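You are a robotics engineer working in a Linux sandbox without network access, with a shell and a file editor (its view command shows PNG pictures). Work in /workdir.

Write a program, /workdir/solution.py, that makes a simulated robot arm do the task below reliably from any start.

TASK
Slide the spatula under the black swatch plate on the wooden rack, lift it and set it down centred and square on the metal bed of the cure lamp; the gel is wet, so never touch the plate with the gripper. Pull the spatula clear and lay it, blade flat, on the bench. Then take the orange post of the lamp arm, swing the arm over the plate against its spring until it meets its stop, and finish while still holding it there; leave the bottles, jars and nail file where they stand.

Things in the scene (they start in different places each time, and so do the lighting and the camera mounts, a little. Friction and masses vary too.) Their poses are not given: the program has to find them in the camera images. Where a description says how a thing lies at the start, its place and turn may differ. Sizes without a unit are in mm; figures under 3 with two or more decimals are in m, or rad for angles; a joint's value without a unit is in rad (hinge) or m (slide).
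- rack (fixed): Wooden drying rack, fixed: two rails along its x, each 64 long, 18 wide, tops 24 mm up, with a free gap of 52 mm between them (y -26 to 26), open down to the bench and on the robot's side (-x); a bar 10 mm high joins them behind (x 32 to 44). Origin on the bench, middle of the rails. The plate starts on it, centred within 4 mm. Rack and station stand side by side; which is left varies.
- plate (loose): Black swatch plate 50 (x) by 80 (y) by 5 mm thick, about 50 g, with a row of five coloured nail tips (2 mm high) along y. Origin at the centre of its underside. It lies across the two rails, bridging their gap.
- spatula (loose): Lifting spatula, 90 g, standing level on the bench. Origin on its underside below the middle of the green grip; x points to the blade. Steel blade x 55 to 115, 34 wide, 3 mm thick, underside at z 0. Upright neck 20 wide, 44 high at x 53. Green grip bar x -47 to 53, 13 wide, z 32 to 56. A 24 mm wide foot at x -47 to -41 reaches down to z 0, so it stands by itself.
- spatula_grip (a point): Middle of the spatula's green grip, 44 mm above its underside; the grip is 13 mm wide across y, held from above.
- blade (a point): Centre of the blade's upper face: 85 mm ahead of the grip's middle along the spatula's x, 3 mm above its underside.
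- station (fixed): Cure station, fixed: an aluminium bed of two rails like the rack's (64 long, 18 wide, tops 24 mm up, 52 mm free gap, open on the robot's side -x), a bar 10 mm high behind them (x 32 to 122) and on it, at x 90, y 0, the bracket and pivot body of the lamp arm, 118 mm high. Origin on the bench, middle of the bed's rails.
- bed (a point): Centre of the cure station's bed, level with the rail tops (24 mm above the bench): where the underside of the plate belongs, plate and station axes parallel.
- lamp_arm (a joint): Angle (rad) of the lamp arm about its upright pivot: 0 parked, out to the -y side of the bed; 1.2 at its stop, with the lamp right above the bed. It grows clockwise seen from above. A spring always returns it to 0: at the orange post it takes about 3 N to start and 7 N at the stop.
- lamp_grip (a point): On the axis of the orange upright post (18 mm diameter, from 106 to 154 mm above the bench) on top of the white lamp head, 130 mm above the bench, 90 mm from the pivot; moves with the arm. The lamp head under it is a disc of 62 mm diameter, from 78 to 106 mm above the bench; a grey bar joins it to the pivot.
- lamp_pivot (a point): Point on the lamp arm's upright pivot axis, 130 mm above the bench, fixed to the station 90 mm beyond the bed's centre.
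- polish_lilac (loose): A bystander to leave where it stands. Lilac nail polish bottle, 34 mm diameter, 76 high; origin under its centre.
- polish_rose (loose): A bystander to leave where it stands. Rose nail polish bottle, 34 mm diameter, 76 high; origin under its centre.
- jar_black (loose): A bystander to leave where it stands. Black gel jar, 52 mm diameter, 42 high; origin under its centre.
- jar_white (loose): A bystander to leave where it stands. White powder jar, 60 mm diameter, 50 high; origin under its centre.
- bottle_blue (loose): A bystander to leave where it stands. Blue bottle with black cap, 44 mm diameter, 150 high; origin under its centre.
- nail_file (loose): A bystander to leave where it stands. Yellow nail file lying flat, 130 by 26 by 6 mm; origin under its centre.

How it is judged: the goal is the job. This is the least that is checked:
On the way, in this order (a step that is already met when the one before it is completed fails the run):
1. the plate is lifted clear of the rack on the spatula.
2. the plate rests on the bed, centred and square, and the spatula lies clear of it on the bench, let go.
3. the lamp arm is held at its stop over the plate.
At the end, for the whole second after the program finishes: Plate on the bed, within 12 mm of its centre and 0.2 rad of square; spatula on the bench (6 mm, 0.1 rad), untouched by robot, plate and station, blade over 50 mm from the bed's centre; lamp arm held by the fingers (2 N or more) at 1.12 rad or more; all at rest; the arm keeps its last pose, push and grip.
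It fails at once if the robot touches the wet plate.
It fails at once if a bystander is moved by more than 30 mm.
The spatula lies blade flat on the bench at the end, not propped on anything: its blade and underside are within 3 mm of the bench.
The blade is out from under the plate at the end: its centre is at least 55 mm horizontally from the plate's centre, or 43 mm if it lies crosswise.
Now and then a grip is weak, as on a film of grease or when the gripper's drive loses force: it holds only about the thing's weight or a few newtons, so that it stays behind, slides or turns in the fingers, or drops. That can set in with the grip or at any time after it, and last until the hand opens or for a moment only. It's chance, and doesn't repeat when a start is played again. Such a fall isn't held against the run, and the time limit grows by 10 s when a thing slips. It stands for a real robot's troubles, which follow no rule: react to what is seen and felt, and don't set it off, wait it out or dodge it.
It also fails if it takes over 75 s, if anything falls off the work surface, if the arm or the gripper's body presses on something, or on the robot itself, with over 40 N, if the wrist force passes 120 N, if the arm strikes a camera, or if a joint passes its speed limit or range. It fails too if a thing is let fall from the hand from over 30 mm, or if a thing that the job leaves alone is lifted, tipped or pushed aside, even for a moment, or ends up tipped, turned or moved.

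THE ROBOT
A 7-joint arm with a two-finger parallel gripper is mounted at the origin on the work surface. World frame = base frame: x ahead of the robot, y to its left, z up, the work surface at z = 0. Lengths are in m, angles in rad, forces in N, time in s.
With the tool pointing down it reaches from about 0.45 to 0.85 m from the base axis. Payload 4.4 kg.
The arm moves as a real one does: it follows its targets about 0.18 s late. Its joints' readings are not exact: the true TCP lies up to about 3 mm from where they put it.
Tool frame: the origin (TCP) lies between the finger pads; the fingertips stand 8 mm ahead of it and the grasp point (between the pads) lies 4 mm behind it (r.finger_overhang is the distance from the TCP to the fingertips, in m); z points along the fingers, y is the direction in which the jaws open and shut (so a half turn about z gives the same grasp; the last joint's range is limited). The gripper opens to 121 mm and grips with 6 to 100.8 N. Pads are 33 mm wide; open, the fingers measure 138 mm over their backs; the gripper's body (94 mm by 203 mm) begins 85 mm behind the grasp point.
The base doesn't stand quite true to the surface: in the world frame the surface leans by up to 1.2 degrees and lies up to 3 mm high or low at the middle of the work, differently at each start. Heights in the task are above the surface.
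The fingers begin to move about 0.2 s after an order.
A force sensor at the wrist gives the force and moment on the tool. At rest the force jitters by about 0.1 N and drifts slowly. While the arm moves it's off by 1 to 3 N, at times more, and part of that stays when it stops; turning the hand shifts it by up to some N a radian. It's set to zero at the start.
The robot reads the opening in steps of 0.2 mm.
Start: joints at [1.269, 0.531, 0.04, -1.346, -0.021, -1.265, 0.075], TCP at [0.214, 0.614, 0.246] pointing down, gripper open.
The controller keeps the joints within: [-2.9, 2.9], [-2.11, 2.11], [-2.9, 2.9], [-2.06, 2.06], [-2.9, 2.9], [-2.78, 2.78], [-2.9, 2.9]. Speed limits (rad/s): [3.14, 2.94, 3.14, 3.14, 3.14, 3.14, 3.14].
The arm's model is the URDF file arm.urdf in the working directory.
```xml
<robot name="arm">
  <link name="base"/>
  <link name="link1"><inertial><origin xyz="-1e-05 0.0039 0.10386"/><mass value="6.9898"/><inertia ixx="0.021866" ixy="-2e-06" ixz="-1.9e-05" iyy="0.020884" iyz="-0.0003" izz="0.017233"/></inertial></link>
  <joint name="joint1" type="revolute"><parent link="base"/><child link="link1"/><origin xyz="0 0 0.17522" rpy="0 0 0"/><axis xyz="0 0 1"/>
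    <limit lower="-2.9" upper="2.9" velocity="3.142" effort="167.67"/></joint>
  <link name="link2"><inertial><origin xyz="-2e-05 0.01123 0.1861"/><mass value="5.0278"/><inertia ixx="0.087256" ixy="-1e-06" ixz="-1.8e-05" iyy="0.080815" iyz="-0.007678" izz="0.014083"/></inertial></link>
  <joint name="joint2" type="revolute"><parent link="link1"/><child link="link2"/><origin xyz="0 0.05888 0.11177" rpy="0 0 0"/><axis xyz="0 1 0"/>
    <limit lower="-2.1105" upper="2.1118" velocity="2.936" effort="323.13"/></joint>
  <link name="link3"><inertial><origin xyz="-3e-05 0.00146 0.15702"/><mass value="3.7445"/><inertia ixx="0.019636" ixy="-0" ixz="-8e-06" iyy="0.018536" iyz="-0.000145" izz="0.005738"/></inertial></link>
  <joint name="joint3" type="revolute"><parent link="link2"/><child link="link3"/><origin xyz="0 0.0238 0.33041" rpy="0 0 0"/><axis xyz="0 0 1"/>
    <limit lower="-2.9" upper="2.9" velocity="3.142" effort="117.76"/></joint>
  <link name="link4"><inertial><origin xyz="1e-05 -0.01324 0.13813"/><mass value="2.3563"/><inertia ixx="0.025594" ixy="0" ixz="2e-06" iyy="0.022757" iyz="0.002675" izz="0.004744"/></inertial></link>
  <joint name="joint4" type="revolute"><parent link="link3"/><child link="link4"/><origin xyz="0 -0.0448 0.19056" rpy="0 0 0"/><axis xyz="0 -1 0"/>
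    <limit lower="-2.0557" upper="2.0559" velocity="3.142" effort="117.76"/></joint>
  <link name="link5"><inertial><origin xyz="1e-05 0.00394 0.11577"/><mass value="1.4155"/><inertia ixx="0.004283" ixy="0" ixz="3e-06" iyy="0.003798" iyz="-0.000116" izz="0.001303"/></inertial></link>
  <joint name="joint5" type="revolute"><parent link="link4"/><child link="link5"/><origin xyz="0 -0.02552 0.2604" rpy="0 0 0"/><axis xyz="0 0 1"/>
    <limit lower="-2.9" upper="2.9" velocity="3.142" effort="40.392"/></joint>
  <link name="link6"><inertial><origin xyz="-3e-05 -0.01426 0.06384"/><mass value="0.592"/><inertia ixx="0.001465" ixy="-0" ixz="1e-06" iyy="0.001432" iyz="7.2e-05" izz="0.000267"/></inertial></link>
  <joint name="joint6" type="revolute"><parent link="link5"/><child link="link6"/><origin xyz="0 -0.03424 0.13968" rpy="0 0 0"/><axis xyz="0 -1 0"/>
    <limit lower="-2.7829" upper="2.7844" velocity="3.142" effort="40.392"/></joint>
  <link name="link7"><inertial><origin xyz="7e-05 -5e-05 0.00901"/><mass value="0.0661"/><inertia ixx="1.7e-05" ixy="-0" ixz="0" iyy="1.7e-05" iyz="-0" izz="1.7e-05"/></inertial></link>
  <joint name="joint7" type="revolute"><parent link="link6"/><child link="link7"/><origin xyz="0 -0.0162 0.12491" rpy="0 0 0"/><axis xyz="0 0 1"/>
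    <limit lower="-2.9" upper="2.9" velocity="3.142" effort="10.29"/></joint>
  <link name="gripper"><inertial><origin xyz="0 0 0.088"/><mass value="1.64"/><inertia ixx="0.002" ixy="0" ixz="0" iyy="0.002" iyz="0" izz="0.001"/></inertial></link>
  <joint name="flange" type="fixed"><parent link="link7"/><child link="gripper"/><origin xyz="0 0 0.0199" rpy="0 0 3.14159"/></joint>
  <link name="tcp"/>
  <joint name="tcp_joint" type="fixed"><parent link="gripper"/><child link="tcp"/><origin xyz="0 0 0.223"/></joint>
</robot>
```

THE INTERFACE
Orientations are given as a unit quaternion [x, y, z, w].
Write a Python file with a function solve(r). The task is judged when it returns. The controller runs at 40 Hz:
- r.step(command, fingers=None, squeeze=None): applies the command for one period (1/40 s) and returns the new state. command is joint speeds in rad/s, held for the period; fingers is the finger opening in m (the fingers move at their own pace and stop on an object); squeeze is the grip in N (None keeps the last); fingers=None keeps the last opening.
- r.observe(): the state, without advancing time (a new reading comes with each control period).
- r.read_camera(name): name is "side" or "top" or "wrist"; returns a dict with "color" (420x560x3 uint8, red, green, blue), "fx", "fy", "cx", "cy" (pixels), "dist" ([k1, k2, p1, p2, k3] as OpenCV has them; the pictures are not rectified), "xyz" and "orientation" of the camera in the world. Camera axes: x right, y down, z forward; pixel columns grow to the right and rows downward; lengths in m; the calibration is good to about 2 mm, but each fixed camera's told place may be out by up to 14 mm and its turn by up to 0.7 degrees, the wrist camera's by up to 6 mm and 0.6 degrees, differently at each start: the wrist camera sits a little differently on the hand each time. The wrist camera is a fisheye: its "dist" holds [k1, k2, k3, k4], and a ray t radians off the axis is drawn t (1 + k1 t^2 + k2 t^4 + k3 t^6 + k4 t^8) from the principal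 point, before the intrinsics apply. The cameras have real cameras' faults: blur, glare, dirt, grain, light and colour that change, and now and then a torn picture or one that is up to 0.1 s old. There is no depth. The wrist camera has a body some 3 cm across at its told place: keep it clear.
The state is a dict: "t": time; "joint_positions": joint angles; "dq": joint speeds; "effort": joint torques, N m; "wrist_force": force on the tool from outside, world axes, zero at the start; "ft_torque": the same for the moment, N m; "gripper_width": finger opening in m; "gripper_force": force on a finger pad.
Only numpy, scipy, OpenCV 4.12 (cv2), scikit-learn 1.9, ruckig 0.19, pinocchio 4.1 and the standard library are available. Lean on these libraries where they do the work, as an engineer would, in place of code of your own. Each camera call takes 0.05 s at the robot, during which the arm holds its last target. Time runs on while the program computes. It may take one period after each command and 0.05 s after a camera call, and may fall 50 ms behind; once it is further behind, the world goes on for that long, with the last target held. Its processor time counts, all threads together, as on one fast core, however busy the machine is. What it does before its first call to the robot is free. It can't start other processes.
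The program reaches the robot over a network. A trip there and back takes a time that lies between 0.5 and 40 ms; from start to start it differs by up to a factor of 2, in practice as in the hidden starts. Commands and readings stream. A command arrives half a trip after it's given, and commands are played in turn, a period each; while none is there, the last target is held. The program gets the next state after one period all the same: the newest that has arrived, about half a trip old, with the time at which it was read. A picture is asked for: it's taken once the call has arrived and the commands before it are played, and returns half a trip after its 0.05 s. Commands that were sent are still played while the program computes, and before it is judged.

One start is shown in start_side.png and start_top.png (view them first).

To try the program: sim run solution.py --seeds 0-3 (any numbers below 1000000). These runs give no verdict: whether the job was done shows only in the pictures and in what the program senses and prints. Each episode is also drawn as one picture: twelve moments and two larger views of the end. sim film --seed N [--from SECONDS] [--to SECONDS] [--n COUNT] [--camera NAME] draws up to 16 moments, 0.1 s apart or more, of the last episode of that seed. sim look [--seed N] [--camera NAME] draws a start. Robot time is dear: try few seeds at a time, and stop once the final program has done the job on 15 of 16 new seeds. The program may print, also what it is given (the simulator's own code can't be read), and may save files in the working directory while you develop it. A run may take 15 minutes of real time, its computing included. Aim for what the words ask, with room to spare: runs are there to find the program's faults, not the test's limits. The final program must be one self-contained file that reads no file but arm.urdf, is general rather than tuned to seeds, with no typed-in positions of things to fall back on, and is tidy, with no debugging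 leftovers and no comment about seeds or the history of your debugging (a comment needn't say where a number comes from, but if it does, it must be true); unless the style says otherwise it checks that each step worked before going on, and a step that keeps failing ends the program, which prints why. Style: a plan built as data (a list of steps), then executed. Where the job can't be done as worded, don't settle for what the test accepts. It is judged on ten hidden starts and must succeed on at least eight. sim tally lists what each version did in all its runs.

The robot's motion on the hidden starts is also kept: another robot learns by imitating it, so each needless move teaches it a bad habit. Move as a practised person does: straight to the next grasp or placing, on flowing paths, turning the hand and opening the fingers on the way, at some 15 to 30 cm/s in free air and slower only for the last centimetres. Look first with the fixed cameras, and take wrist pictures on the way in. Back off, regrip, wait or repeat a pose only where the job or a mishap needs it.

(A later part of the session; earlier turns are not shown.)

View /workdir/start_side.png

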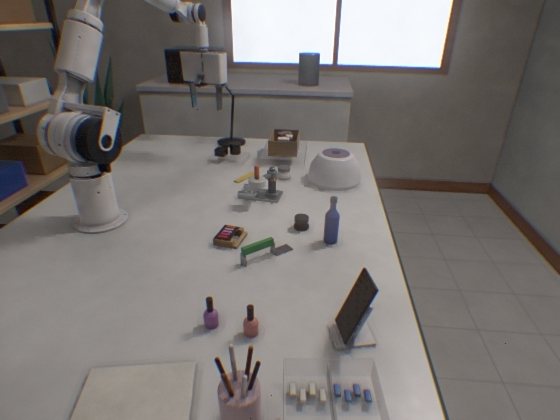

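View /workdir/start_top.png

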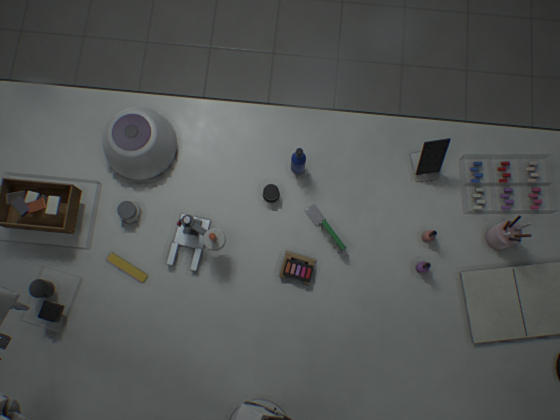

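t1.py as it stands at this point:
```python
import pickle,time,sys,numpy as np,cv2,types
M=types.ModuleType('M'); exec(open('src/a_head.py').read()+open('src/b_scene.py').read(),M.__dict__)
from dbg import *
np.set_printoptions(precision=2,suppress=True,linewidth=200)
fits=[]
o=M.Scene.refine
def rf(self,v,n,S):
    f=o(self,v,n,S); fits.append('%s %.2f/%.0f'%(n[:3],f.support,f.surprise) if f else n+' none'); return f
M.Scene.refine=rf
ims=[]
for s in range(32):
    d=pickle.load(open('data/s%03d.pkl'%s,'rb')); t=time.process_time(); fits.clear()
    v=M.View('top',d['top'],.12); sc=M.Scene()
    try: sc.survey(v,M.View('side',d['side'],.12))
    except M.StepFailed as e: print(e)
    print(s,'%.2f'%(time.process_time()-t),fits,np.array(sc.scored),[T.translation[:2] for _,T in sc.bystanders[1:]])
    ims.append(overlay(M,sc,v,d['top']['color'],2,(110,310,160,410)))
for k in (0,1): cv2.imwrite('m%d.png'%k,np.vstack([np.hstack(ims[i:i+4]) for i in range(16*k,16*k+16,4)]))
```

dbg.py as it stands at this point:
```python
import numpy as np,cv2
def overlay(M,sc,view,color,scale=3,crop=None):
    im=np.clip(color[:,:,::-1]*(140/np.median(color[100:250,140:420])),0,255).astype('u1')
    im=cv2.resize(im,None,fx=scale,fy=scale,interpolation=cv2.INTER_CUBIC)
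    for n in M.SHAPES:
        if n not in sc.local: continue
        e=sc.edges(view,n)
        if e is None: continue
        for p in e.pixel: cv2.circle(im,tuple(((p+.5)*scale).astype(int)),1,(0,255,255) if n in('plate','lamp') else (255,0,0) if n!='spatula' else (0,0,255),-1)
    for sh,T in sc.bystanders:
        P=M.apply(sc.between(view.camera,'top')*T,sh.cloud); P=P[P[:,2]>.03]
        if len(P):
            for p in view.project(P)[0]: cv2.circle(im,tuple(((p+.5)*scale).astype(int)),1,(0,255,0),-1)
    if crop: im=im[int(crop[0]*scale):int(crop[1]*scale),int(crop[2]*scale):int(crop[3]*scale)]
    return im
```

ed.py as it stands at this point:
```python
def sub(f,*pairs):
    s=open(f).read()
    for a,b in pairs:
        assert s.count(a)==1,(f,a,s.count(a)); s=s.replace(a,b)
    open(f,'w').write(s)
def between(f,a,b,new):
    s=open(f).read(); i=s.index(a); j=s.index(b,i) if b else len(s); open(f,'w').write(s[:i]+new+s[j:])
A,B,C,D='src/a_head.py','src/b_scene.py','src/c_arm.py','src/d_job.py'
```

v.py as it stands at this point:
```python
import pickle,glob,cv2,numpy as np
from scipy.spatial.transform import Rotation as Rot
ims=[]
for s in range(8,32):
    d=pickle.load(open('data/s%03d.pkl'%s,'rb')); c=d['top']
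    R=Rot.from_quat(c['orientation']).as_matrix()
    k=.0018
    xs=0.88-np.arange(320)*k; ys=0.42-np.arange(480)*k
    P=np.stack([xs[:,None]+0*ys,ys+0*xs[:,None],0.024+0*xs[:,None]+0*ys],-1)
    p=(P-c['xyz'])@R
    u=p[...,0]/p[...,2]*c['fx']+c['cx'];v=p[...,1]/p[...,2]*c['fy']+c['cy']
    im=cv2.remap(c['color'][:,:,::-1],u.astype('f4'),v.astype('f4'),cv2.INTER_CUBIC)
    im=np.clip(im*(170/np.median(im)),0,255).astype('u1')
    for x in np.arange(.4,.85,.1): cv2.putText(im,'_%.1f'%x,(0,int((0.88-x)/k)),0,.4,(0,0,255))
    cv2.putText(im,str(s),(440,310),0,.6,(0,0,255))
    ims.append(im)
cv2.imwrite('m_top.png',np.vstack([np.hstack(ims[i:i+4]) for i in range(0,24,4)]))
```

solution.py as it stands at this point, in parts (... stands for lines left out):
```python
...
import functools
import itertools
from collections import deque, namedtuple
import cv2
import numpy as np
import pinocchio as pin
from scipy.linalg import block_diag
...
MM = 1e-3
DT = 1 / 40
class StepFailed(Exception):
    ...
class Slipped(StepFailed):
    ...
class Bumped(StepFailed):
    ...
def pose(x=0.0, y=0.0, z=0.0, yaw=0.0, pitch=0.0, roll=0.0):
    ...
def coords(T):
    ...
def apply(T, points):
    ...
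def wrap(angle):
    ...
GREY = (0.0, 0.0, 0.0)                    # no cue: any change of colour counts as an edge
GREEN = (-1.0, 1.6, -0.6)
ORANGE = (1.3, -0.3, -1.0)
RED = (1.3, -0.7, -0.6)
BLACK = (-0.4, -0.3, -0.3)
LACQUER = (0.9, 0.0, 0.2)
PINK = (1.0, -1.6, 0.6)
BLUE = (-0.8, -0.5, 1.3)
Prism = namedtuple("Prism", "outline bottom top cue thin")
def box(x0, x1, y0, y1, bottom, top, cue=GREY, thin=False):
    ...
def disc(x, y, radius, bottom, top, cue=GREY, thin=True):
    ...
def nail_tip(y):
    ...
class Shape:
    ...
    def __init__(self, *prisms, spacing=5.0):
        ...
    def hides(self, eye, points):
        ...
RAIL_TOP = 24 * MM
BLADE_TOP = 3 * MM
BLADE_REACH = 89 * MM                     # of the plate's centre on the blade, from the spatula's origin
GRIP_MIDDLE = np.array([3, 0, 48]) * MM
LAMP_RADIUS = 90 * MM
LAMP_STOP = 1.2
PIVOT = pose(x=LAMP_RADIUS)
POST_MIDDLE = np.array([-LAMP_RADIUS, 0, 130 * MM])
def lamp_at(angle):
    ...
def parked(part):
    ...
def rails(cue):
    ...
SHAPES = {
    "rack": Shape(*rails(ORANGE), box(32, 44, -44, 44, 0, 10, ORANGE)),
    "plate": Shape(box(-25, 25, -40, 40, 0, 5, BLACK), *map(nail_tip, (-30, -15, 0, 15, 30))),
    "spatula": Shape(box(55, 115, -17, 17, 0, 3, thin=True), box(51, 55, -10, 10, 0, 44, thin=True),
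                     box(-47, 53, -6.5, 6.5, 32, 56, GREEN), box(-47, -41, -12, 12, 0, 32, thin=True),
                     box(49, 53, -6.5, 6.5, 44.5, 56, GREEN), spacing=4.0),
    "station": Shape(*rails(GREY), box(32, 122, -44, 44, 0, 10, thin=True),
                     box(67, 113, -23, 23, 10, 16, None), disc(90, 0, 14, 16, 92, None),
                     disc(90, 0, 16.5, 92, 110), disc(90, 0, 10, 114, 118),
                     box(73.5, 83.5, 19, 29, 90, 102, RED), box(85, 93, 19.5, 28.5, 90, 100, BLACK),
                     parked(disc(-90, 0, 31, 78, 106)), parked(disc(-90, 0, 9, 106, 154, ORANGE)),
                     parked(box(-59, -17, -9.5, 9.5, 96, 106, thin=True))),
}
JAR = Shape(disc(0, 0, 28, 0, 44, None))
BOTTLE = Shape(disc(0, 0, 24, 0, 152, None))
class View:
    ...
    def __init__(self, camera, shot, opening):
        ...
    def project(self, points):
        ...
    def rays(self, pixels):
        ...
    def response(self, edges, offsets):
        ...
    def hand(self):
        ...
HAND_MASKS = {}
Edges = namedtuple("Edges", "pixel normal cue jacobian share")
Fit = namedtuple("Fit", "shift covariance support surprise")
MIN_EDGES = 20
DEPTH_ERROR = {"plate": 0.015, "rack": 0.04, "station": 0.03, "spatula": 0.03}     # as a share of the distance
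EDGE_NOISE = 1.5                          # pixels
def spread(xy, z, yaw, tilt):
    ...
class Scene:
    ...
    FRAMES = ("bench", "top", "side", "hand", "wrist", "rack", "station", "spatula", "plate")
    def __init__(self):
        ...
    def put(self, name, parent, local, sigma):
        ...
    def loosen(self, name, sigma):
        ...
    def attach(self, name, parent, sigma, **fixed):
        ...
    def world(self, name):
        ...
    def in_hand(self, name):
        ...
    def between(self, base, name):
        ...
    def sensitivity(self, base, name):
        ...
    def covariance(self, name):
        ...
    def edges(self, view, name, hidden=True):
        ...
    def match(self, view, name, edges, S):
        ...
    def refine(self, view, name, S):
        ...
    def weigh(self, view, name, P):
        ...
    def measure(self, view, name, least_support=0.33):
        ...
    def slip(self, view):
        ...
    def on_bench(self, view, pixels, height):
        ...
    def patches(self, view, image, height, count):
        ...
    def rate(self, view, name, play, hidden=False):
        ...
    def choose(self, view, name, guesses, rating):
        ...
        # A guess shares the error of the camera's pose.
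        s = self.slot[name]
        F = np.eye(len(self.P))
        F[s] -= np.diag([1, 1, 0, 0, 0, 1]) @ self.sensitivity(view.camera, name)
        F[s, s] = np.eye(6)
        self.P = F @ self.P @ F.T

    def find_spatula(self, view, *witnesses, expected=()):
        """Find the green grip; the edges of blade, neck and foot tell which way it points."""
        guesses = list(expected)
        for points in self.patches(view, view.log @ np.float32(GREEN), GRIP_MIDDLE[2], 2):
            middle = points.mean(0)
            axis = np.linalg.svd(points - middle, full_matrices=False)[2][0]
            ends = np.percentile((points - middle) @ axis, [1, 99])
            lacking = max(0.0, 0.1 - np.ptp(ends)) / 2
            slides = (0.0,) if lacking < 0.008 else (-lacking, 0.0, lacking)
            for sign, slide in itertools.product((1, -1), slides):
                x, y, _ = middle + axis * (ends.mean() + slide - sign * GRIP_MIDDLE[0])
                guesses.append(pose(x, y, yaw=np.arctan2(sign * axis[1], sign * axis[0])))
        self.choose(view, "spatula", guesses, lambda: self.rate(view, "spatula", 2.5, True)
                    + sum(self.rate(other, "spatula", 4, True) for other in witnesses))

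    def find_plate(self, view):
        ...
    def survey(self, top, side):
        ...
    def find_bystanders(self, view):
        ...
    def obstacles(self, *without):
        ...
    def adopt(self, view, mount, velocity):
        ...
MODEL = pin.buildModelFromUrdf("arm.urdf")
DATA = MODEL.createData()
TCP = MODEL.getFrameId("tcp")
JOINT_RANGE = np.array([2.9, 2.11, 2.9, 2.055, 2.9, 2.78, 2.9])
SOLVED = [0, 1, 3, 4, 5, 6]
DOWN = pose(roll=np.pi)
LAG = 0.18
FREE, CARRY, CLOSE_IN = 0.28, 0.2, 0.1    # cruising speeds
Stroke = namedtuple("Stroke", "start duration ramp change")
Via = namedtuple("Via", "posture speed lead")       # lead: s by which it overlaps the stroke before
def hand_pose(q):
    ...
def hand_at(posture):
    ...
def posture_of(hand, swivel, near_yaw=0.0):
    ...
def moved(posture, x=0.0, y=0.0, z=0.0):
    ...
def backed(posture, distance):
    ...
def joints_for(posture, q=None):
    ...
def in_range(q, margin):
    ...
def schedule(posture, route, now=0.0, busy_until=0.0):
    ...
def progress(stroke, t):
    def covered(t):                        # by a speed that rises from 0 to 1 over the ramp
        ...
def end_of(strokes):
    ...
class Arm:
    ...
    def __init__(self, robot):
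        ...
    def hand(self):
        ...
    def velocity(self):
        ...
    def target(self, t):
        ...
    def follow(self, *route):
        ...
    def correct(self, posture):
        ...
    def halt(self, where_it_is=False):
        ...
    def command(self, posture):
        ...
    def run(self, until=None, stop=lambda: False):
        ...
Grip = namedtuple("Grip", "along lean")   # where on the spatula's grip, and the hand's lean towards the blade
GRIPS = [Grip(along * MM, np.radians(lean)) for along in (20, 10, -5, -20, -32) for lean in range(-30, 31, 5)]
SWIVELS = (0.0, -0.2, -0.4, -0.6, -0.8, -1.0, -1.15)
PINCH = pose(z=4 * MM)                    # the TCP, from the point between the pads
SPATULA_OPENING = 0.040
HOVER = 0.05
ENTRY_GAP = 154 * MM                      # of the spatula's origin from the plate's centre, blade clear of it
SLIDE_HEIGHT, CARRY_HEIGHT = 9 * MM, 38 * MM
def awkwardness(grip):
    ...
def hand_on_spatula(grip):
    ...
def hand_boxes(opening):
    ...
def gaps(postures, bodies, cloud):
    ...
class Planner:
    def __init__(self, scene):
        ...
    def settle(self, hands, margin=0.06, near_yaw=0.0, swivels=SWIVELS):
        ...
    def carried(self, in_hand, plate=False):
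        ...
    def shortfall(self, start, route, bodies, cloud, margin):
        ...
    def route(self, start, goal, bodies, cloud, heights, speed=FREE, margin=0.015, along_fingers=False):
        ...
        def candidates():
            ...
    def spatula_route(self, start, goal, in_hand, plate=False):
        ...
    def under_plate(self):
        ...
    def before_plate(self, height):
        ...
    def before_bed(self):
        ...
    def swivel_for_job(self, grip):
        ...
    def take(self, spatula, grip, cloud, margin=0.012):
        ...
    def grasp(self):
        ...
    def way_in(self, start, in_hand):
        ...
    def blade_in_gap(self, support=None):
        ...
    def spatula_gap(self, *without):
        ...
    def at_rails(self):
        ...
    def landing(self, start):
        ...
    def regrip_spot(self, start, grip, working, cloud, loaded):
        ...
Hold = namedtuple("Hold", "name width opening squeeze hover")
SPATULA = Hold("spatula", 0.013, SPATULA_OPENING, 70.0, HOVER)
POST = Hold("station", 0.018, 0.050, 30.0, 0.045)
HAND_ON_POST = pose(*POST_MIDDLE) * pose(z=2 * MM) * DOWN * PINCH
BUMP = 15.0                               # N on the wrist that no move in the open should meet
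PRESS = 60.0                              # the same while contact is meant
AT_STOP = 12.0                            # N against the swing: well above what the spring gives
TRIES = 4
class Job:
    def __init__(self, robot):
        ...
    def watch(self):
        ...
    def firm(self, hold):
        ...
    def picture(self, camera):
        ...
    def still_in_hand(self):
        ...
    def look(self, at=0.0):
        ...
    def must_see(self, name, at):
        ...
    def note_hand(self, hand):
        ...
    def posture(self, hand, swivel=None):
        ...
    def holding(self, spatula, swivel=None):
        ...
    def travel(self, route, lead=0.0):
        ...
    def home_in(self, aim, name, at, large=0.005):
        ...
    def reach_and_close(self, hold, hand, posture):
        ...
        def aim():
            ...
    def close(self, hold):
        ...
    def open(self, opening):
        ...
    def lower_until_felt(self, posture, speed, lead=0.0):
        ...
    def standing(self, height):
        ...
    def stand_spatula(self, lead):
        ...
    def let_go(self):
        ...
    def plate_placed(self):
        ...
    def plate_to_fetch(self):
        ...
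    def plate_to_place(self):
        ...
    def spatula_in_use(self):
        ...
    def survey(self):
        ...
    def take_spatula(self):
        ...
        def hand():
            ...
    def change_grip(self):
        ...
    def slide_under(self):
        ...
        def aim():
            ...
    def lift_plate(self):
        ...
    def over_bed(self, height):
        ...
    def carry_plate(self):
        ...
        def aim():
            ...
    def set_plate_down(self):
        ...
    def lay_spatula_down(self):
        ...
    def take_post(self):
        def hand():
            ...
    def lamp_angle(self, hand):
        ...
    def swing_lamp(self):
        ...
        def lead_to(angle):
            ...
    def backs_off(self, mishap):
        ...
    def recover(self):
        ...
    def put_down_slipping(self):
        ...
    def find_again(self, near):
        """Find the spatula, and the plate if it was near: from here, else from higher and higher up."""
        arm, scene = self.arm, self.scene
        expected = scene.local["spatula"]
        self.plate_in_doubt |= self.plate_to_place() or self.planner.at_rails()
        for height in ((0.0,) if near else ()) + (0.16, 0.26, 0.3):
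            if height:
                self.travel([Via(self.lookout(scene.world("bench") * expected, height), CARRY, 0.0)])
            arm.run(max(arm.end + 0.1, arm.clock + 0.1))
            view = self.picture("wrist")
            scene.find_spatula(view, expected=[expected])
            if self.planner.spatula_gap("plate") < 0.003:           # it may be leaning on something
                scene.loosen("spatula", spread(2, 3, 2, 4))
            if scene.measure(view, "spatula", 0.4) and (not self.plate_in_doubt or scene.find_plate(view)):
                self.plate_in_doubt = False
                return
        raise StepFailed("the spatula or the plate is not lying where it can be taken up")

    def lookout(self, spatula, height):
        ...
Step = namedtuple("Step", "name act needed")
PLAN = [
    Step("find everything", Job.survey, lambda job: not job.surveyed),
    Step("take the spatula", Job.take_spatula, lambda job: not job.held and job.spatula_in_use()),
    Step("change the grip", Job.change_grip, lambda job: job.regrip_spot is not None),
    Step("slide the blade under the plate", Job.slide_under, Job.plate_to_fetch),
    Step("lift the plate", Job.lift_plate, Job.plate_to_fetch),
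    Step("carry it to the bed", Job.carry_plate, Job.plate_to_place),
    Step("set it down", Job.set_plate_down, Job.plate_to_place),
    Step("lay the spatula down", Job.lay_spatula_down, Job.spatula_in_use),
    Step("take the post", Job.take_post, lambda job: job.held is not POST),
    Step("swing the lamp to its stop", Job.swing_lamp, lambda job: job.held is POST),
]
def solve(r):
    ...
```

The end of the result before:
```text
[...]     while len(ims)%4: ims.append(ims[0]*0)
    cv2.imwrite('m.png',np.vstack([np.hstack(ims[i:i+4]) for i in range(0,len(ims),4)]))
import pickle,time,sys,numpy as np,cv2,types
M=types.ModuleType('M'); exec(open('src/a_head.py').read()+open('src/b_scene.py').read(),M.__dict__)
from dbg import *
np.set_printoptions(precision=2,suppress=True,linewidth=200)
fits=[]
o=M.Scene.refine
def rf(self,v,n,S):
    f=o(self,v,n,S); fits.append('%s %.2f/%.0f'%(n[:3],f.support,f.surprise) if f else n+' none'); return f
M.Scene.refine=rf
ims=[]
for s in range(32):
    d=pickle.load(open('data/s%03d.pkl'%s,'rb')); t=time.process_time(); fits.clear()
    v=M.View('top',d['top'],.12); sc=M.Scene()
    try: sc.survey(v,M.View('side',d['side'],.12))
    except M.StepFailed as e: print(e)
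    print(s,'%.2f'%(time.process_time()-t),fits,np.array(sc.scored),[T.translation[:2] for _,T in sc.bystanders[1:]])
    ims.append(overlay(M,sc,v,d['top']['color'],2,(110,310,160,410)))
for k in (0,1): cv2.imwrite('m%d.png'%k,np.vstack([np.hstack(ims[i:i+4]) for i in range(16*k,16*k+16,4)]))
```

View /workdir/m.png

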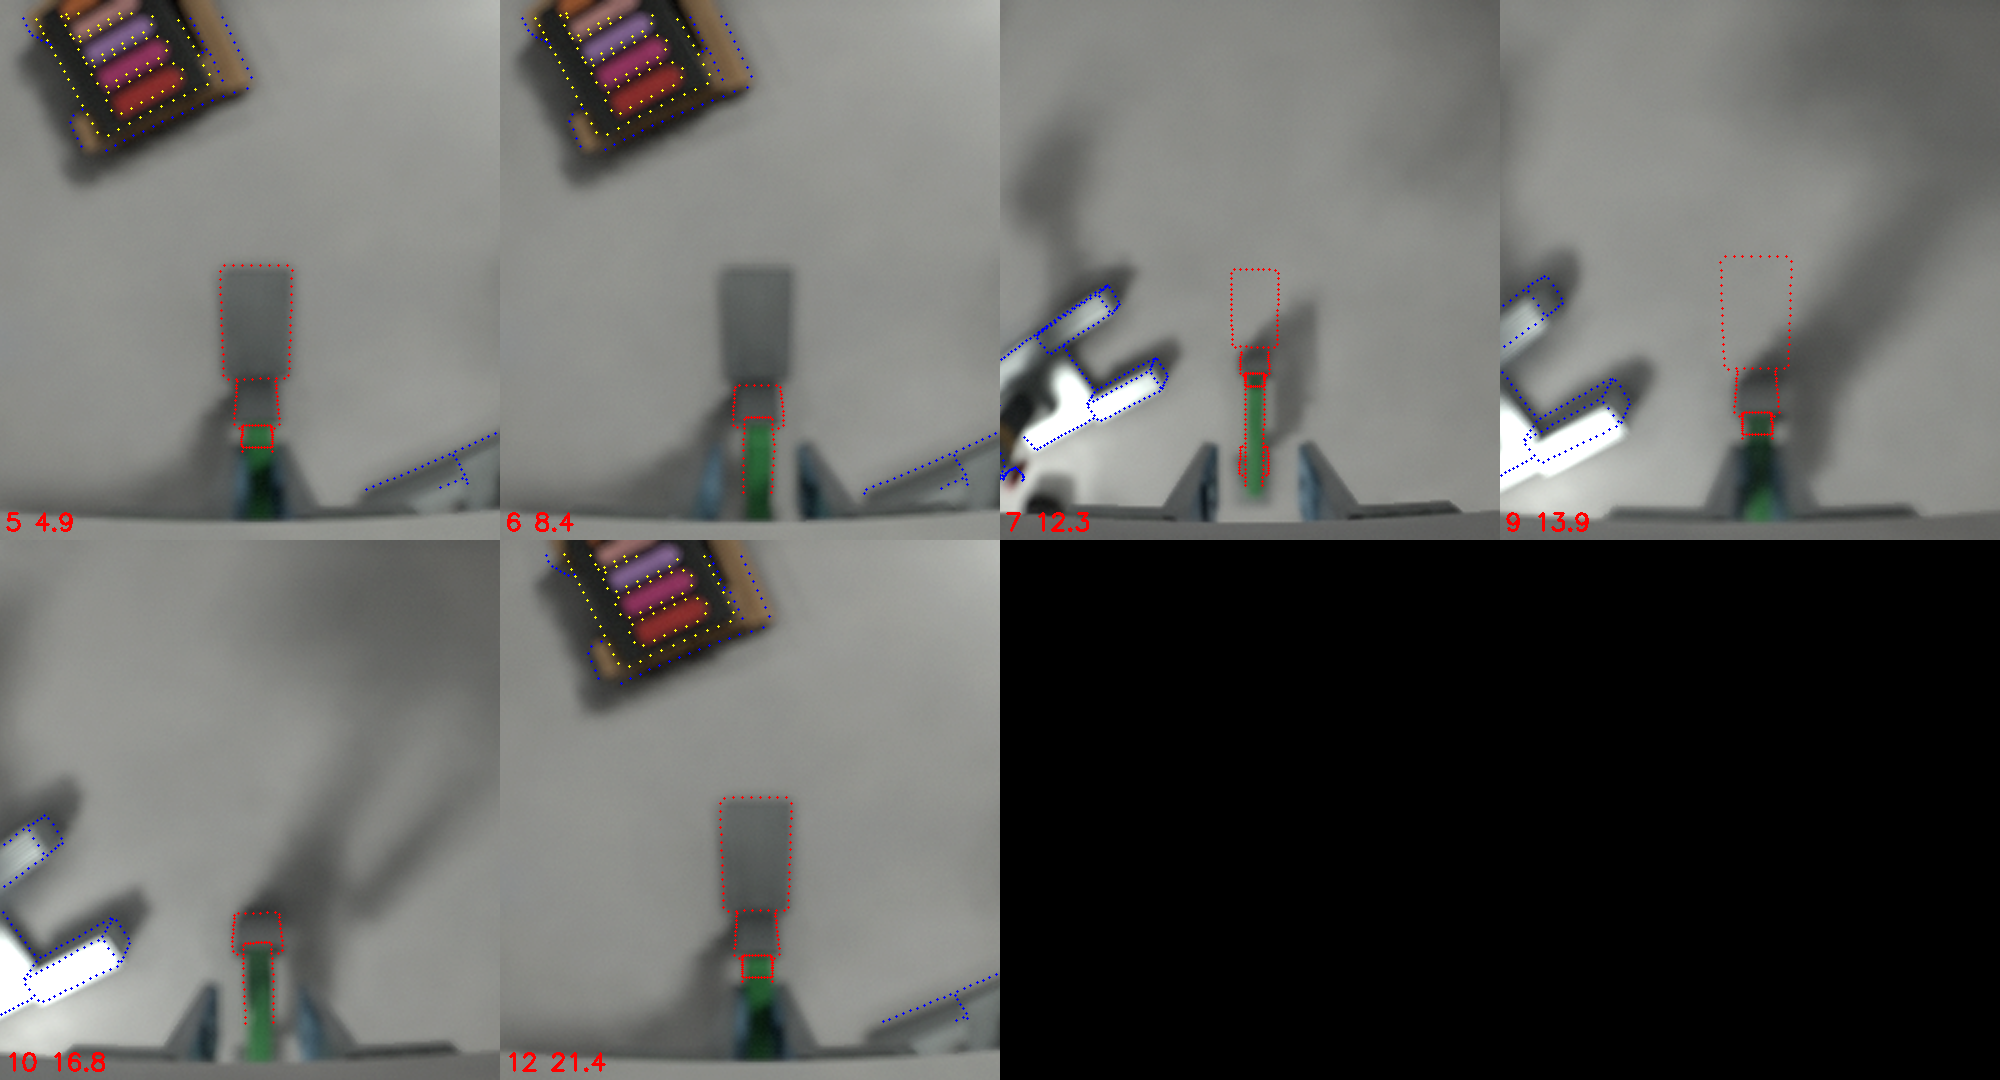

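```bash
cd /workdir && python - <<'E'
from ed import *
sub(B,('''    def find_spatula(self, view, *witnesses, expected=()):
        """Find the green grip; the edges of blade, neck and foot tell which way it points."""
        guesses = list(expected)
''','''    def find_spatula(self, view, *witnesses, expected=None):
        """Find the green grip. It points roughly the way it is expected to; with nothing
        expected, the edges of blade, neck and foot tell which way."""
        guesses = [] if expected is None else [expected]
'''),
('''            for sign, slide in itertools.product((1, -1), slides):
''','''            signs = (1, -1) if expected is None else (np.copysign(1, axis @ expected.rotation[:, 0]),)
            for sign, slide in itertools.product(signs, slides):
'''))
sub(D,("expected=[expected]","expected=expected"))
E
OMP_NUM_THREADS=1 python t1.py | sed 's/\[array.*//' 
```

```text
0 0.25 ['pla 0.73/2', 'rac 0.48/2', 'sta 0.69/1', 'sta 0.62/8', 'rac 0.46/3', 'spa 0.80/0'] [1.24 1.05] 
1 0.25 ['pla 0.90/0', 'rac 0.72/1', 'sta 0.75/3', 'sta 0.72/4', 'rac 0.52/1', 'spa 0.85/0'] [1.   1.35] 
2 0.27 ['pla 0.91/1', 'rac 0.71/1', 'sta 0.74/1', 'sta 0.68/1', 'rac 0.51/3', 'spa 0.83/0'] [1.38 1.13 0.43 0.57] 
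3 0.25 ['pla 0.86/1', 'rac 0.70/1', 'sta 0.77/1', 'sta 0.65/2', 'rac 0.55/3', 'spa 0.78/1'] [1.32 1.25] 
4 0.25 ['pla 0.90/1', 'rac 0.75/2', 'sta 0.79/1', 'sta 0.70/1', 'rac 0.60/1', 'spa 0.85/1'] [1.12 1.4  0.48 0.57] 
5 0.26 ['pla 0.92/3', 'rac 0.66/2', 'sta 0.74/1', 'sta 0.67/1', 'rac 0.59/4', 'spa 0.80/0'] [1.27 1.07 0.37 0.35 0.27 0.39 0.39 0.44] 
6 0.27 ['pla 0.88/0', 'rac 0.67/1', 'sta 0.74/1', 'sta 0.69/2', 'rac 0.48/2', 'spa 0.89/0'] [1.49 1.26] 
7 0.25 ['pla 0.91/0', 'rac 0.70/1', 'sta 0.82/2', 'sta 0.75/1', 'rac 0.58/1', 'spa 0.77/1'] [1.35 1.15 0.41 0.52] 
8 0.25 ['pla 0.93/1', 'rac 0.75/0', 'sta 0.79/0', 'sta 0.68/1', 'rac 0.43/0', 'spa 0.84/0'] [1.13 1.41 0.41 0.51] 
9 0.27 ['pla 0.91/1', 'rac 0.70/0', 'sta 0.77/2', 'sta 0.75/7', 'rac 0.40/2', 'spa 0.88/0'] [1.03 1.37 0.5  0.5  0.53 0.36 0.37 0.52] 
10 0.26 ['pla 0.92/0', 'rac 0.75/2', 'sta 0.78/0', 'sta 0.57/2', 'rac 0.49/2', 'spa 0.86/0'] [0.97 1.38 0.46 0.57] 
11 0.24 ['pla 0.86/1', 'rac 0.70/0', 'sta 0.67/1', 'sta 0.59/2', 'rac 0.56/1', 'spa 0.81/0'] [1.   1.31] 
12 0.25 ['pla 0.86/1', 'rac 0.71/1', 'sta 0.75/1', 'sta 0.75/3', 'rac 0.57/0', 'spa 0.74/1'] [1.22 1.41 0.42 0.53] 
13 0.25 ['pla 0.93/0', 'rac 0.70/1', 'sta 0.81/1', 'sta 0.70/4', 'rac 0.59/4', 'spa 0.65/1'] [1.19 1.13] 
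14 0.26 ['pla 0.88/1', 'rac 0.69/3', 'sta 0.75/1', 'sta 0.74/3', 'rac 0.51/0', 'spa 0.84/0'] [1.09 1.48 0.38 0.31 0.23 0.55 0.48 0.5 ] 
15 0.25 ['pla 0.88/1', 'rac 0.70/2', 'sta 0.81/0', 'sta 0.78/1', 'rac 0.36/0', 'spa 0.65/1'] [1.21 1.02 0.41 0.51] 
16 0.24 ['pla 0.89/1', 'rac 0.72/2', 'sta 0.72/1', 'sta 0.74/1', 'rac 0.54/3', 'spa 0.76/1'] [1.35 1.24 0.42 0.51] 
17 0.30 ['pla 0.89/0', 'rac 0.61/2', 'sta 0.75/2', 'sta 0.64/4', 'rac 0.39/2', 'spa 0.92/0'] [1.41 1.04 0.42 0.52] 
18 0.25 ['pla 0.89/0', 'rac 0.68/2', 'sta 0.70/2', 'sta 0.79/2', 'rac 0.54/1', 'spa 0.89/0'] [1.13 1.45] 
19 0.24 ['pla 0.88/1', 'rac 0.70/3', 'sta 0.73/1', 'sta 0.73/2', 'rac 0.59/2', 'spa 0.84/1'] [1.1  1.4  0.41 0.51] 
20 0.25 ['pla 0.86/1', 'rac 0.66/0', 'sta 0.67/1', 'sta 0.77/1', 'rac 0.55/4', 'spa 0.85/0'] [1.09 1.41 0.4  0.49] 
21 0.24 ['pla 0.87/1', 'rac 0.65/2', 'sta 0.78/1', 'sta 0.73/5', 'rac 0.52/0', 'spa 0.67/1'] [1.18 1.06 0.42 0.53] 
22 0.28 ['pla 0.88/1', 'rac 0.63/1', 'sta 0.82/0', 'sta 0.63/2', 'rac 0.55/1', 'spa 0.70/6'] [0.93 0.95 0.44 1.1  1.22 0.71 0.52 0.63 0.72 0.25 0.47 0.88] 
23 0.25 ['pla 0.87/1', 'rac 0.67/2', 'sta 0.84/1', 'sta 0.68/3', 'rac 0.52/1', 'spa 0.77/1'] [1.11 1.38 0.37 0.49] 
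24 0.26 ['pla 0.93/4', 'rac 0.72/1', 'sta 0.79/2', 'sta 0.72/4', 'rac 0.48/1', 'spa 0.79/0'] [1.27 1.29] 
25 0.26 ['pla 0.84/1', 'rac 0.71/1', 'sta 0.80/1', 'sta 0.72/3', 'rac 0.55/2', 'spa 0.77/0'] [1.12 1.34 0.5  0.5  0.42 0.35 0.45 0.56] 
26 0.25 ['pla 0.91/0', 'rac 0.67/2', 'sta 0.67/1', 'sta 0.72/2', 'rac 0.54/1', 'spa 0.89/0'] [1.06 1.42 0.43 0.5 ] 
27 0.26 ['pla 0.91/0', 'rac 0.69/1', 'sta 0.75/2', 'sta 0.71/1', 'rac 0.56/1', 'spa 0.76/1'] [1.06 1.35 0.41 0.56] 
28 0.25 ['pla 0.90/0', 'rac 0.68/1', 'sta 0.82/1', 'sta 0.68/1', 'rac 0.51/1', 'spa 0.74/2'] [1.29 1.07] 
29 0.26 ['pla 0.90/0', 'rac 0.65/3', 'sta 0.71/1', 'sta 0.58/2', 'rac 0.47/1', 'spa 0.73/1'] [1.07 1.18 0.41 0.56] 
30 0.26 ['pla 0.91/0', 'rac 0.68/1', 'sta 0.76/1', 'sta 0.76/1', 'rac 0.52/1', 'spa 0.72/2'] [1.05 1.28 0.42 0.52] 
31 0.24 ['pla 0.89/0', 'rac 0.69/0', 'sta 0.73/2', 'sta 0.58/6', 'rac 0.47/1', 'spa 0.85/0'] [1.   1.24 0.41 0.5 ]
```

```bash
cd /workdir && cat > t8.py <<'E'
import pickle,glob,sys,numpy as np,cv2,types
M=types.ModuleType('M'); exec(open('src/a_head.py').read()+open('src/b_scene.py').read(),M.__dict__)
from dbg import *
np.set_printoptions(precision=2,suppress=True,linewidth=200)
sets=[('s%d'%s,pickle.load(open('data/s%03d.pkl'%s,'rb'))) for s in range(32)]
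for f in sorted(glob.glob('data/r[12]??.pkl')):
    V=pickle.load(open(f,'rb'))['V']; sets.append((f[5:-4],{v[0]:v[1] for v in V[1:3]}))
ims=[]
for n,d in sets:
    top,side=M.View('top',d['top'],.12),M.View('side',d['side'],.12); sc=M.Scene(); sc.survey(top,side)
    good=sc.local['spatula']; out=[]
    for T in (good,good*M.pose(0.006,yaw=np.pi)):
        sc.local['spatula']=T; P=sc.P.copy(); sc.loosen('spatula',M.spread(2,0,1.5,0))
        o=[sc.rate(top,'spatula',2.5,True),sc.rate(side,'spatula',4,True)]
        for v in (top,side):
            f=sc.weigh(v,'spatula',sc.P)[0]; o.append(f.support if f else 0)
        sc.P=P; out.append(o)
    s=np.sort(sc.scored); out=np.array(out); print(n,'%.2f'%(s[-1]-s[-2]),out[0],out[0]-out[1])
    sc.local['spatula']=good
    if n in sys.argv[1:]:
        for v,k in ((top,'top'),(side,'side')):
            c=v.project(M.apply(sc.between(k,'spatula'),np.array([[.03,0,.02]])))[0][0].astype(int)
            ims.append(cv2.resize(d[k]['color'][c[1]-50:c[1]+50,c[0]-50:c[0]+50,::-1],None,fx=4,fy=4,interpolation=cv2.INTER_CUBIC))
if ims: cv2.imwrite('m.png',np.vstack([np.hstack(ims[0::2]),np.hstack(ims[1::2])]))
E
OMP_NUM_THREADS=1 python t8.py s24 s13 s3 s16 s29
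```

View /workdir/m.png

```text
s0 0.20 [0.69 0.55 0.8  0.63] [0.14 0.05 0.18 0.06]
s1 0.35 [0.76 0.6  0.85 0.66] [0.18 0.17 0.2  0.24]
s2 0.25 [0.73 0.65 0.83 0.69] [0.12 0.12 0.15 0.11]
s3 0.07 [0.67 0.65 0.78 0.75] [-0.01  0.09 -0.02  0.13]
s4 0.28 [0.74 0.65 0.85 0.73] [0.18 0.09 0.23 0.1 ]
s5 0.20 [0.69 0.58 0.8  0.65] [0.12 0.07 0.14 0.13]
s6 0.23 [0.78 0.71 0.89 0.82] [0.19 0.01 0.26 0.06]
s7 0.19 [0.68 0.66 0.77 0.75] [0.1  0.1  0.1  0.13]
s8 0.28 [0.75 0.67 0.84 0.75] [0.19 0.09 0.22 0.12]
s9 0.33 [0.77 0.6  0.88 0.66] [0.2  0.14 0.27 0.14]
s10 0.41 [0.76 0.62 0.86 0.7 ] [0.23 0.18 0.28 0.23]
s11 0.32 [0.69 0.61 0.81 0.7 ] [0.19 0.1  0.24 0.14]
s12 0.20 [0.72 0.7  0.74 0.79] [0.09 0.11 0.02 0.1 ]
s13 0.06 [0.59 0.61 0.65 0.68] [-0.03  0.11 -0.02  0.17]
s14 0.39 [0.74 0.75 0.84 0.86] [0.19 0.2  0.21 0.3 ]
s15 0.19 [0.57 0.63 0.65 0.7 ] [ 0.03  0.16 -0.    0.24]
s16 0.11 [0.68 0.67 0.76 0.76] [0.01 0.09 0.01 0.14]
s17 0.37 [0.81 0.6  0.92 0.67] [0.25 0.12 0.3  0.2 ]
s18 0.32 [0.77 0.68 0.89 0.77] [0.2  0.11 0.21 0.12]
s19 0.29 [0.74 0.66 0.84 0.76] [0.21 0.09 0.25 0.1 ]
s20 0.32 [0.75 0.65 0.85 0.76] [0.2  0.11 0.25 0.11]
s21 0.12 [0.58 0.61 0.67 0.69] [0.03 0.11 0.04 0.16]
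s22 0.12 [0.59 0.65 0.7  0.78] [0.2  0.08 0.28 0.11]
s23 0.27 [0.66 0.71 0.77 0.83] [0.14 0.12 0.2  0.13]
s24 0.02 [0.73 0.55 0.8  0.57] [ 0.03 -0.01  0.02 -0.03]
s25 0.22 [0.69 0.65 0.77 0.76] [0.13 0.08 0.17 0.08]
s26 0.36 [0.76 0.66 0.89 0.76] [0.18 0.18 0.22 0.24]
s27 0.29 [0.69 0.67 0.76 0.74] [0.13 0.16 0.11 0.22]
s28 0.22 [0.64 0.67 0.74 0.76] [0.07 0.17 0.11 0.25]
s29 0.11 [0.63 0.55 0.73 0.59] [ 0.09  0.03  0.11 -0.02]
s30 0.23 [0.65 0.64 0.72 0.73] [0.12 0.11 0.15 0.14]
s31 0.24 [0.75 0.5  0.85 0.59] [0.21 0.04 0.25 0.05]
r100 0.41 [0.78 0.66 0.89 0.77] [0.22 0.18 0.27 0.27]
r101 0.24 [0.63 0.67 0.69 0.8 ] [0.06 0.17 0.05 0.22]
r102 0.22 [0.63 0.71 0.7  0.84] [0.04 0.17 0.03 0.3 ]
r103 0.22 [0.64 0.64 0.76 0.68] [0.08 0.15 0.12 0.22]
r104 0.11 [0.7  0.52 0.8  0.8 ] [0.06 0.03 0.11 0.26]
r105 0.28 [0.74 0.62 0.86 0.69] [0.18 0.1  0.21 0.12]
r106 0.24 [0.7  0.6  0.79 0.7 ] [0.14 0.1  0.14 0.19]
r107 0.37 [0.75 0.71 0.85 0.82] [0.22 0.15 0.25 0.16]
r108 0.24 [0.61 0.7  0.7  0.8 ] [0.06 0.18 0.06 0.25]
r109 0.25 [0.65 0.68 0.73 0.78] [0.08 0.18 0.09 0.23]
r110 0.29 [0.63 0.75 0.7  0.86] [0.07 0.22 0.08 0.28]
r111 0.39 [0.66 0.71 0.76 0.83] [0.21 0.17 0.21 0.29]
r112 0.30 [0.7  0.72 0.78 0.83] [0.14 0.16 0.18 0.25]
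r113 0.30 [0.7  0.68 0.81 0.76] [0.12 0.17 0.15 0.25]
r114 0.10 [0.74 0.6  0.83 0.68] [ 0.09  0.    0.11 -0.01]
```

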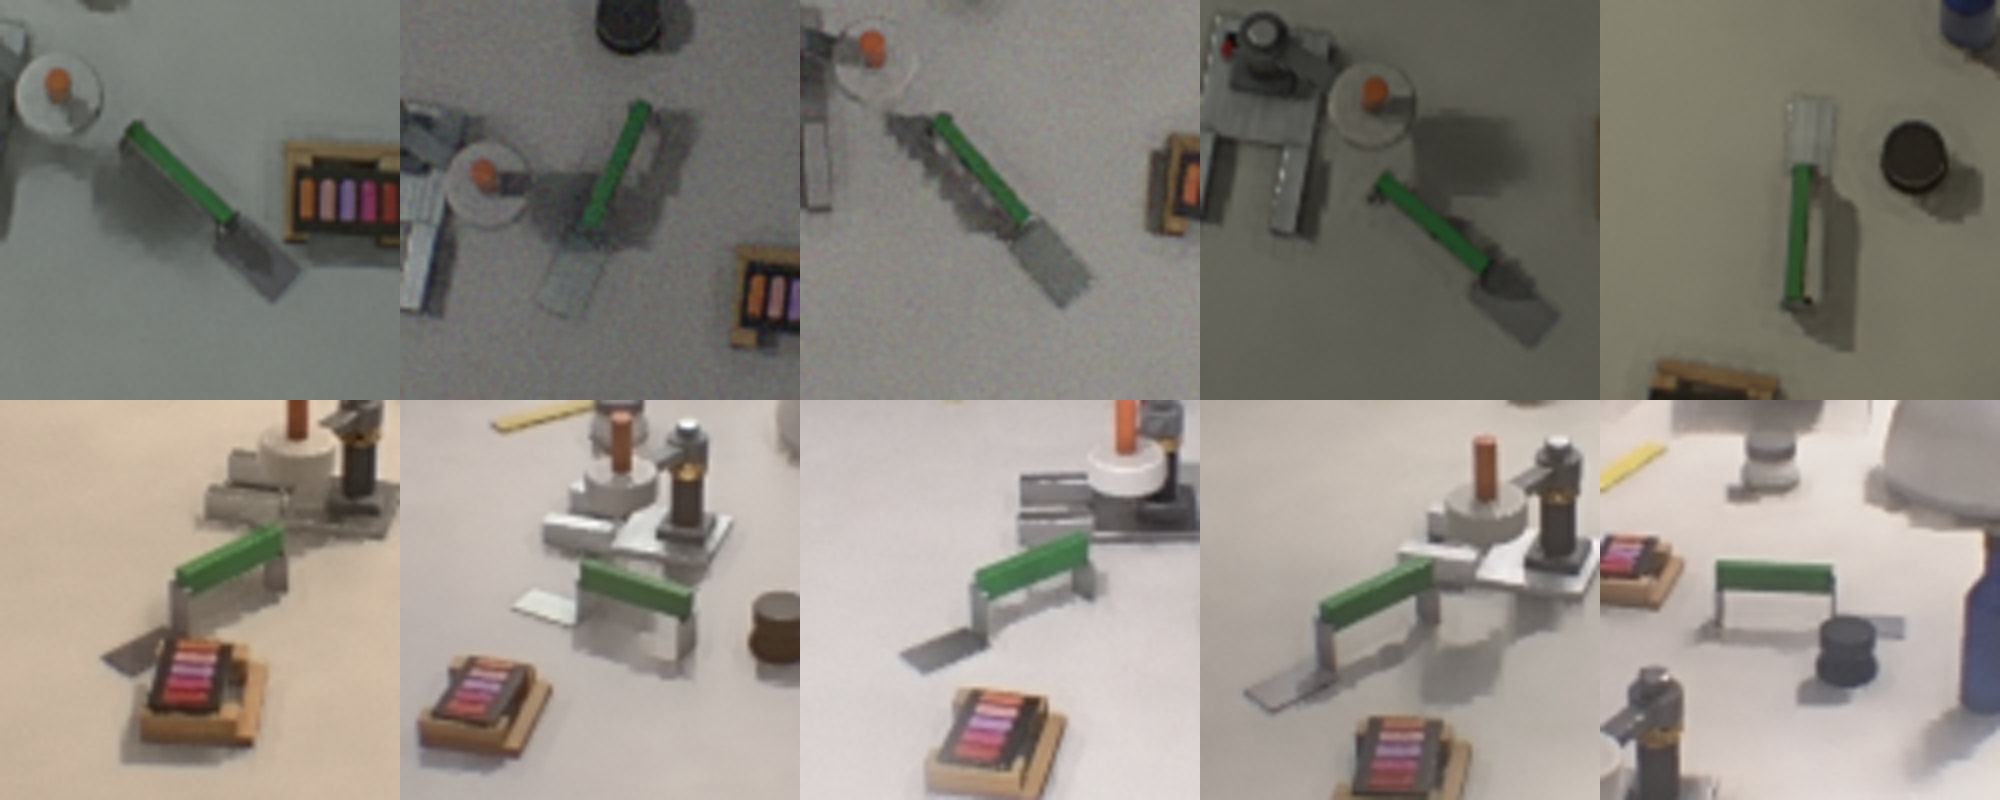

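```bash
cd /workdir && cat > t9.py <<'E'
import pickle,glob,sys,numpy as np,cv2,types
M=types.ModuleType('M'); exec(open('src/a_head.py').read()+open('src/b_scene.py').read(),M.__dict__)
np.set_printoptions(precision=2,suppress=True,linewidth=200)
sets=[('s%d'%s,pickle.load(open('data/s%03d.pkl'%s,'rb'))) for s in range(32)]
for f in sorted(glob.glob('data/r[12]??.pkl')):
    V=pickle.load(open(f,'rb'))['V']; sets.append((f[5:-4],{v[0]:v[1] for v in V[1:3]}))
def blade(sc,view):
    T=sc.between(view.camera,'spatula')
    s=np.linspace(0,1,12)[:,None]
    c=np.array([[66,17,1.5],[115,17,1.5],[115,-17,1.5],[66,-17,1.5]])*1e-3
    pts=np.concatenate([a+(b-a)*(0.08+0.84*s) for a,b in zip(c,c[1:])])
    px=view.project(M.apply(T,pts))[0].reshape(3,12,2)
    t=px[:,-1]-px[:,0]; n=t[:,::-1]*[1,-1]/np.linalg.norm(t,axis=1)[:,None]
    off=np.arange(-1.5,1.6,.5)
    res=[]
    for k in range(3):
        w=(px[k][:,None]+off[:,None]*n[k]).astype(np.float32)
        gx,gy=(cv2.remap(g,w,None,cv2.INTER_LINEAR) for g in view.slope)
        v=gx*n[k,0]+gy*n[k,1]
        v=v/(np.linalg.norm(v,axis=2,keepdims=True)+0.03)
        res.append(np.linalg.norm(v.mean(0),axis=1).max())
    return np.array(res)
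R=[]
for n,d in sets:
    top,side=M.View('top',d['top'],.12),M.View('side',d['side'],.12); sc=M.Scene(); sc.survey(top,side)
    good=sc.local['spatula']; out=[]
    for T in (good,good*M.pose(0.006,yaw=np.pi)):
        sc.local['spatula']=T
        out.append([blade(sc,v) for v in (top,side)])
    s=np.sort(sc.scored); o=np.array(out); R.append(o)
    print(n,'%.2f'%(s[-1]-s[-2]),o[0].ravel(),o[1].ravel(),o[0].mean(1)-o[1].mean(1),o[0].min(1)-o[1].min(1))
R=np.array(R)
for name,f in (('mean',lambda x:x.mean(-1)),('min',lambda x:x.min(-1)),('geo',lambda x:x.prod(-1)**(1/3))):
    m=(f(R[:,0])-f(R[:,1])).sum(1); print(name,np.sort(m)[:6],m.mean(),m.std())
E
OMP_NUM_THREADS=1 python t9.py
```

```text
s0 0.20 [0.85 0.85 0.84 0.51 0.7  0.42] [0.13 0.04 0.06 0.16 0.17 0.22] [0.77 0.36] [0.79 0.27]
s1 0.35 [0.85 0.86 0.84 0.55 0.9  0.89] [0.12 0.17 0.17 0.24 0.08 0.08] [0.7  0.64] [0.72 0.47]
s2 0.25 [0.88 0.88 0.89 0.85 0.82 0.81] [0.21 0.2  0.21 0.08 0.11 0.04] [0.68 0.75] [0.68 0.77]
s3 0.07 [0.79 0.85 0.85 0.51 0.9  0.91] [0.46 0.49 0.35 0.83 0.41 0.23] [0.4  0.29] [0.45 0.29]
s4 0.28 [0.76 0.8  0.8  0.9  0.92 0.91] [0.3  0.12 0.32 0.22 0.38 0.69] [0.54 0.48] [0.63 0.68]
s5 0.20 [0.89 0.89 0.9  0.45 0.12 0.31] [0.08 0.12 0.33 0.31 0.03 0.15] [0.72 0.13] [0.81 0.09]
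s6 0.23 [0.83 0.83 0.83 0.9  0.74 0.92] [0.18 0.67 0.27 0.95 0.58 0.94] [0.46 0.03] [0.64 0.16]
s7 0.19 [0.81 0.82 0.78 0.9  0.9  0.89] [0.07 0.04 0.12 0.44 0.11 0.09] [0.73 0.68] [0.74 0.79]
s8 0.28 [0.74 0.76 0.76 0.87 0.89 0.89] [0.06 0.1  0.07 0.14 0.12 0.42] [0.68 0.66] [0.68 0.75]
s9 0.33 [0.8  0.79 0.83 0.7  0.65 0.85] [0.18 0.18 0.22 0.04 0.13 0.21] [0.62 0.61] [0.62 0.61]
s10 0.41 [0.88 0.88 0.87 0.88 0.89 0.13] [0.09 0.14 0.06 0.13 0.12 0.16] [0.78 0.5 ] [0.81 0.01]
s11 0.32 [0.79 0.8  0.71 0.54 0.85 0.8 ] [0.15 0.12 0.07 0.85 0.6  0.76] [ 0.66 -0.01] [ 0.64 -0.07]
s12 0.20 [0.8  0.77 0.8  0.91 0.9  0.91] [0.36 0.32 0.71 0.72 0.29 0.91] [0.33 0.27] [0.45 0.61]
s13 0.06 [0.68 0.63 0.53 0.85 0.49 0.77] [0.49 0.31 0.16 0.44 0.59 0.17] [0.3  0.31] [0.37 0.33]
s14 0.39 [0.8  0.81 0.78 0.59 0.92 0.91] [0.27 0.07 0.04 0.24 0.12 0.04] [0.67 0.68] [0.73 0.55]
s15 0.19 [0.73 0.69 0.7  0.92 0.91 0.73] [0.13 0.13 0.13 0.24 0.1  0.24] [0.58 0.66] [0.56 0.62]
s16 0.11 [0.83 0.82 0.85 0.9  0.84 0.89] [0.44 0.76 0.2  0.23 0.34 0.15] [0.37 0.64] [0.62 0.69]
s17 0.37 [0.91 0.91 0.91 0.71 0.79 0.81] [0.26 0.08 0.1  0.27 0.27 0.71] [0.76 0.36] [0.82 0.45]
s18 0.32 [0.8  0.84 0.85 0.9  0.9  0.92] [0.23 0.4  0.11 0.26 0.32 0.65] [0.58 0.5 ] [0.69 0.64]
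s19 0.29 [0.76 0.76 0.79 0.92 0.91 0.9 ] [0.16 0.13 0.09 0.22 0.12 0.13] [0.64 0.76] [0.66 0.78]
s20 0.32 [0.78 0.81 0.8  0.9  0.9  0.69] [0.1  0.17 0.12 0.19 0.09 0.04] [0.67 0.72] [0.68 0.64]
s21 0.12 [0.68 0.76 0.66 0.84 0.92 0.93] [0.08 0.1  0.09 0.18 0.31 0.37] [0.61 0.61] [0.58 0.66]
s22 0.12 [0.52 0.77 0.77 0.92 0.9  0.91] [0.09 0.19 0.2  0.41 0.1  0.42] [0.52 0.6 ] [0.43 0.8 ]
s23 0.27 [0.63 0.66 0.72 0.91 0.88 0.9 ] [0.04 0.03 0.18 0.14 0.04 0.34] [0.58 0.72] [0.6  0.84]
s24 0.02 [0.27 0.41 0.31 0.8  0.84 0.53] [0.82 0.81 0.82 0.77 0.78 0.7 ] [-0.48 -0.02] [-0.53 -0.16]
s25 0.22 [0.72 0.67 0.64 0.91 0.9  0.9 ] [0.12 0.16 0.34 0.12 0.11 0.29] [0.47 0.73] [0.52 0.79]
s26 0.36 [0.81 0.84 0.84 0.67 0.88 0.88] [0.14 0.09 0.05 0.13 0.01 0.01] [0.74 0.76] [0.76 0.66]
s27 0.29 [0.75 0.75 0.68 0.92 0.52 0.91] [0.12 0.09 0.13 0.19 0.25 0.16] [0.61 0.58] [0.59 0.36]
s28 0.22 [0.69 0.67 0.65 0.9  0.86 0.64] [0.07 0.2  0.17 0.12 0.21 0.1 ] [0.53 0.66] [0.58 0.54]
s29 0.11 [0.49 0.6  0.65 0.88 0.81 0.38] [0.2  0.49 0.18 0.15 0.65 0.3 ] [0.29 0.33] [0.31 0.23]
s30 0.23 [0.72 0.64 0.64 0.86 0.61 0.9 ] [0.08 0.06 0.23 0.17 0.14 0.43] [0.54 0.54] [0.58 0.47]
s31 0.24 [0.82 0.83 0.84 0.56 0.58 0.65] [0.16 0.23 0.09 0.01 0.01 0.59] [0.67 0.39] [0.73 0.55]
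r100 0.41 [0.86 0.87 0.86 0.7  0.89 0.9 ] [0.13 0.17 0.1  0.29 0.28 0.16] [0.73 0.59] [0.76 0.54]
r101 0.24 [0.72 0.72 0.69 0.78 0.82 0.87] [0.28 0.18 0.09 0.3  0.08 0.24] [0.53 0.62] [0.6  0.71]
r102 0.22 [0.72 0.72 0.75 0.93 0.93 0.67] [0.1  0.1  0.09 0.15 0.14 0.2 ] [0.63 0.68] [0.62 0.53]
r103 0.22 [0.77 0.79 0.79 0.57 0.88 0.86] [0.04 0.06 0.21 0.28 0.24 0.34] [0.68 0.48] [0.73 0.33]
r104 0.11 [0.86 0.85 0.86 0.79 0.88 0.83] [0.74 0.13 0.14 0.33 0.34 0.33] [0.52 0.5 ] [0.72 0.46]
r105 0.28 [0.83 0.85 0.79 0.89 0.9  0.87] [0.09 0.04 0.03 0.64 0.28 0.09] [0.77 0.55] [0.76 0.78]
r106 0.24 [0.75 0.66 0.71 0.77 0.5  0.81] [0.39 0.05 0.1  0.53 0.08 0.11] [0.53 0.45] [0.62 0.42]
r107 0.37 [0.8  0.77 0.82 0.93 0.82 0.83] [0.04 0.07 0.13 0.12 0.14 0.21] [0.71 0.7 ] [0.72 0.7 ]
r108 0.24 [0.71 0.62 0.67 0.85 0.91 0.91] [0.13 0.12 0.23 0.42 0.19 0.26] [0.51 0.6 ] [0.5  0.66]
r109 0.25 [0.76 0.75 0.76 0.88 0.87 0.88] [0.22 0.16 0.18 0.35 0.09 0.31] [0.57 0.63] [0.59 0.78]
r110 0.29 [0.68 0.75 0.69 0.91 0.92 0.93] [0.09 0.23 0.2  0.11 0.09 0.17] [0.53 0.79] [0.59 0.82]
r111 0.39 [0.82 0.86 0.86 0.78 0.91 0.92] [0.06 0.09 0.08 0.27 0.12 0.17] [0.77 0.68] [0.76 0.66]
r112 0.30 [0.76 0.7  0.71 0.74 0.91 0.9 ] [0.09 0.2  0.36 0.39 0.09 0.59] [0.51 0.49] [0.61 0.65]
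r113 0.30 [0.86 0.86 0.86 0.91 0.92 0.68] [0.26 0.07 0.1  0.42 0.12 0.23] [0.72 0.58] [0.78 0.55]
r114 0.10 [0.78 0.8  0.72 0.64 0.83 0.62] [0.44 0.6  0.43 0.81 0.21 0.9 ] [0.28 0.05] [0.3 0.4]
mean [-0.51  0.33  0.49  0.59  0.6   0.61] 1.0840202433561732 0.3597998137434155
min [-0.7   0.55  0.57  0.7   0.7   0.73] 1.1375456228227603 0.367902804960092
geo [-0.52  0.44  0.56  0.64  0.66  0.66] 1.1204488525314948 0.35449314044258673
```

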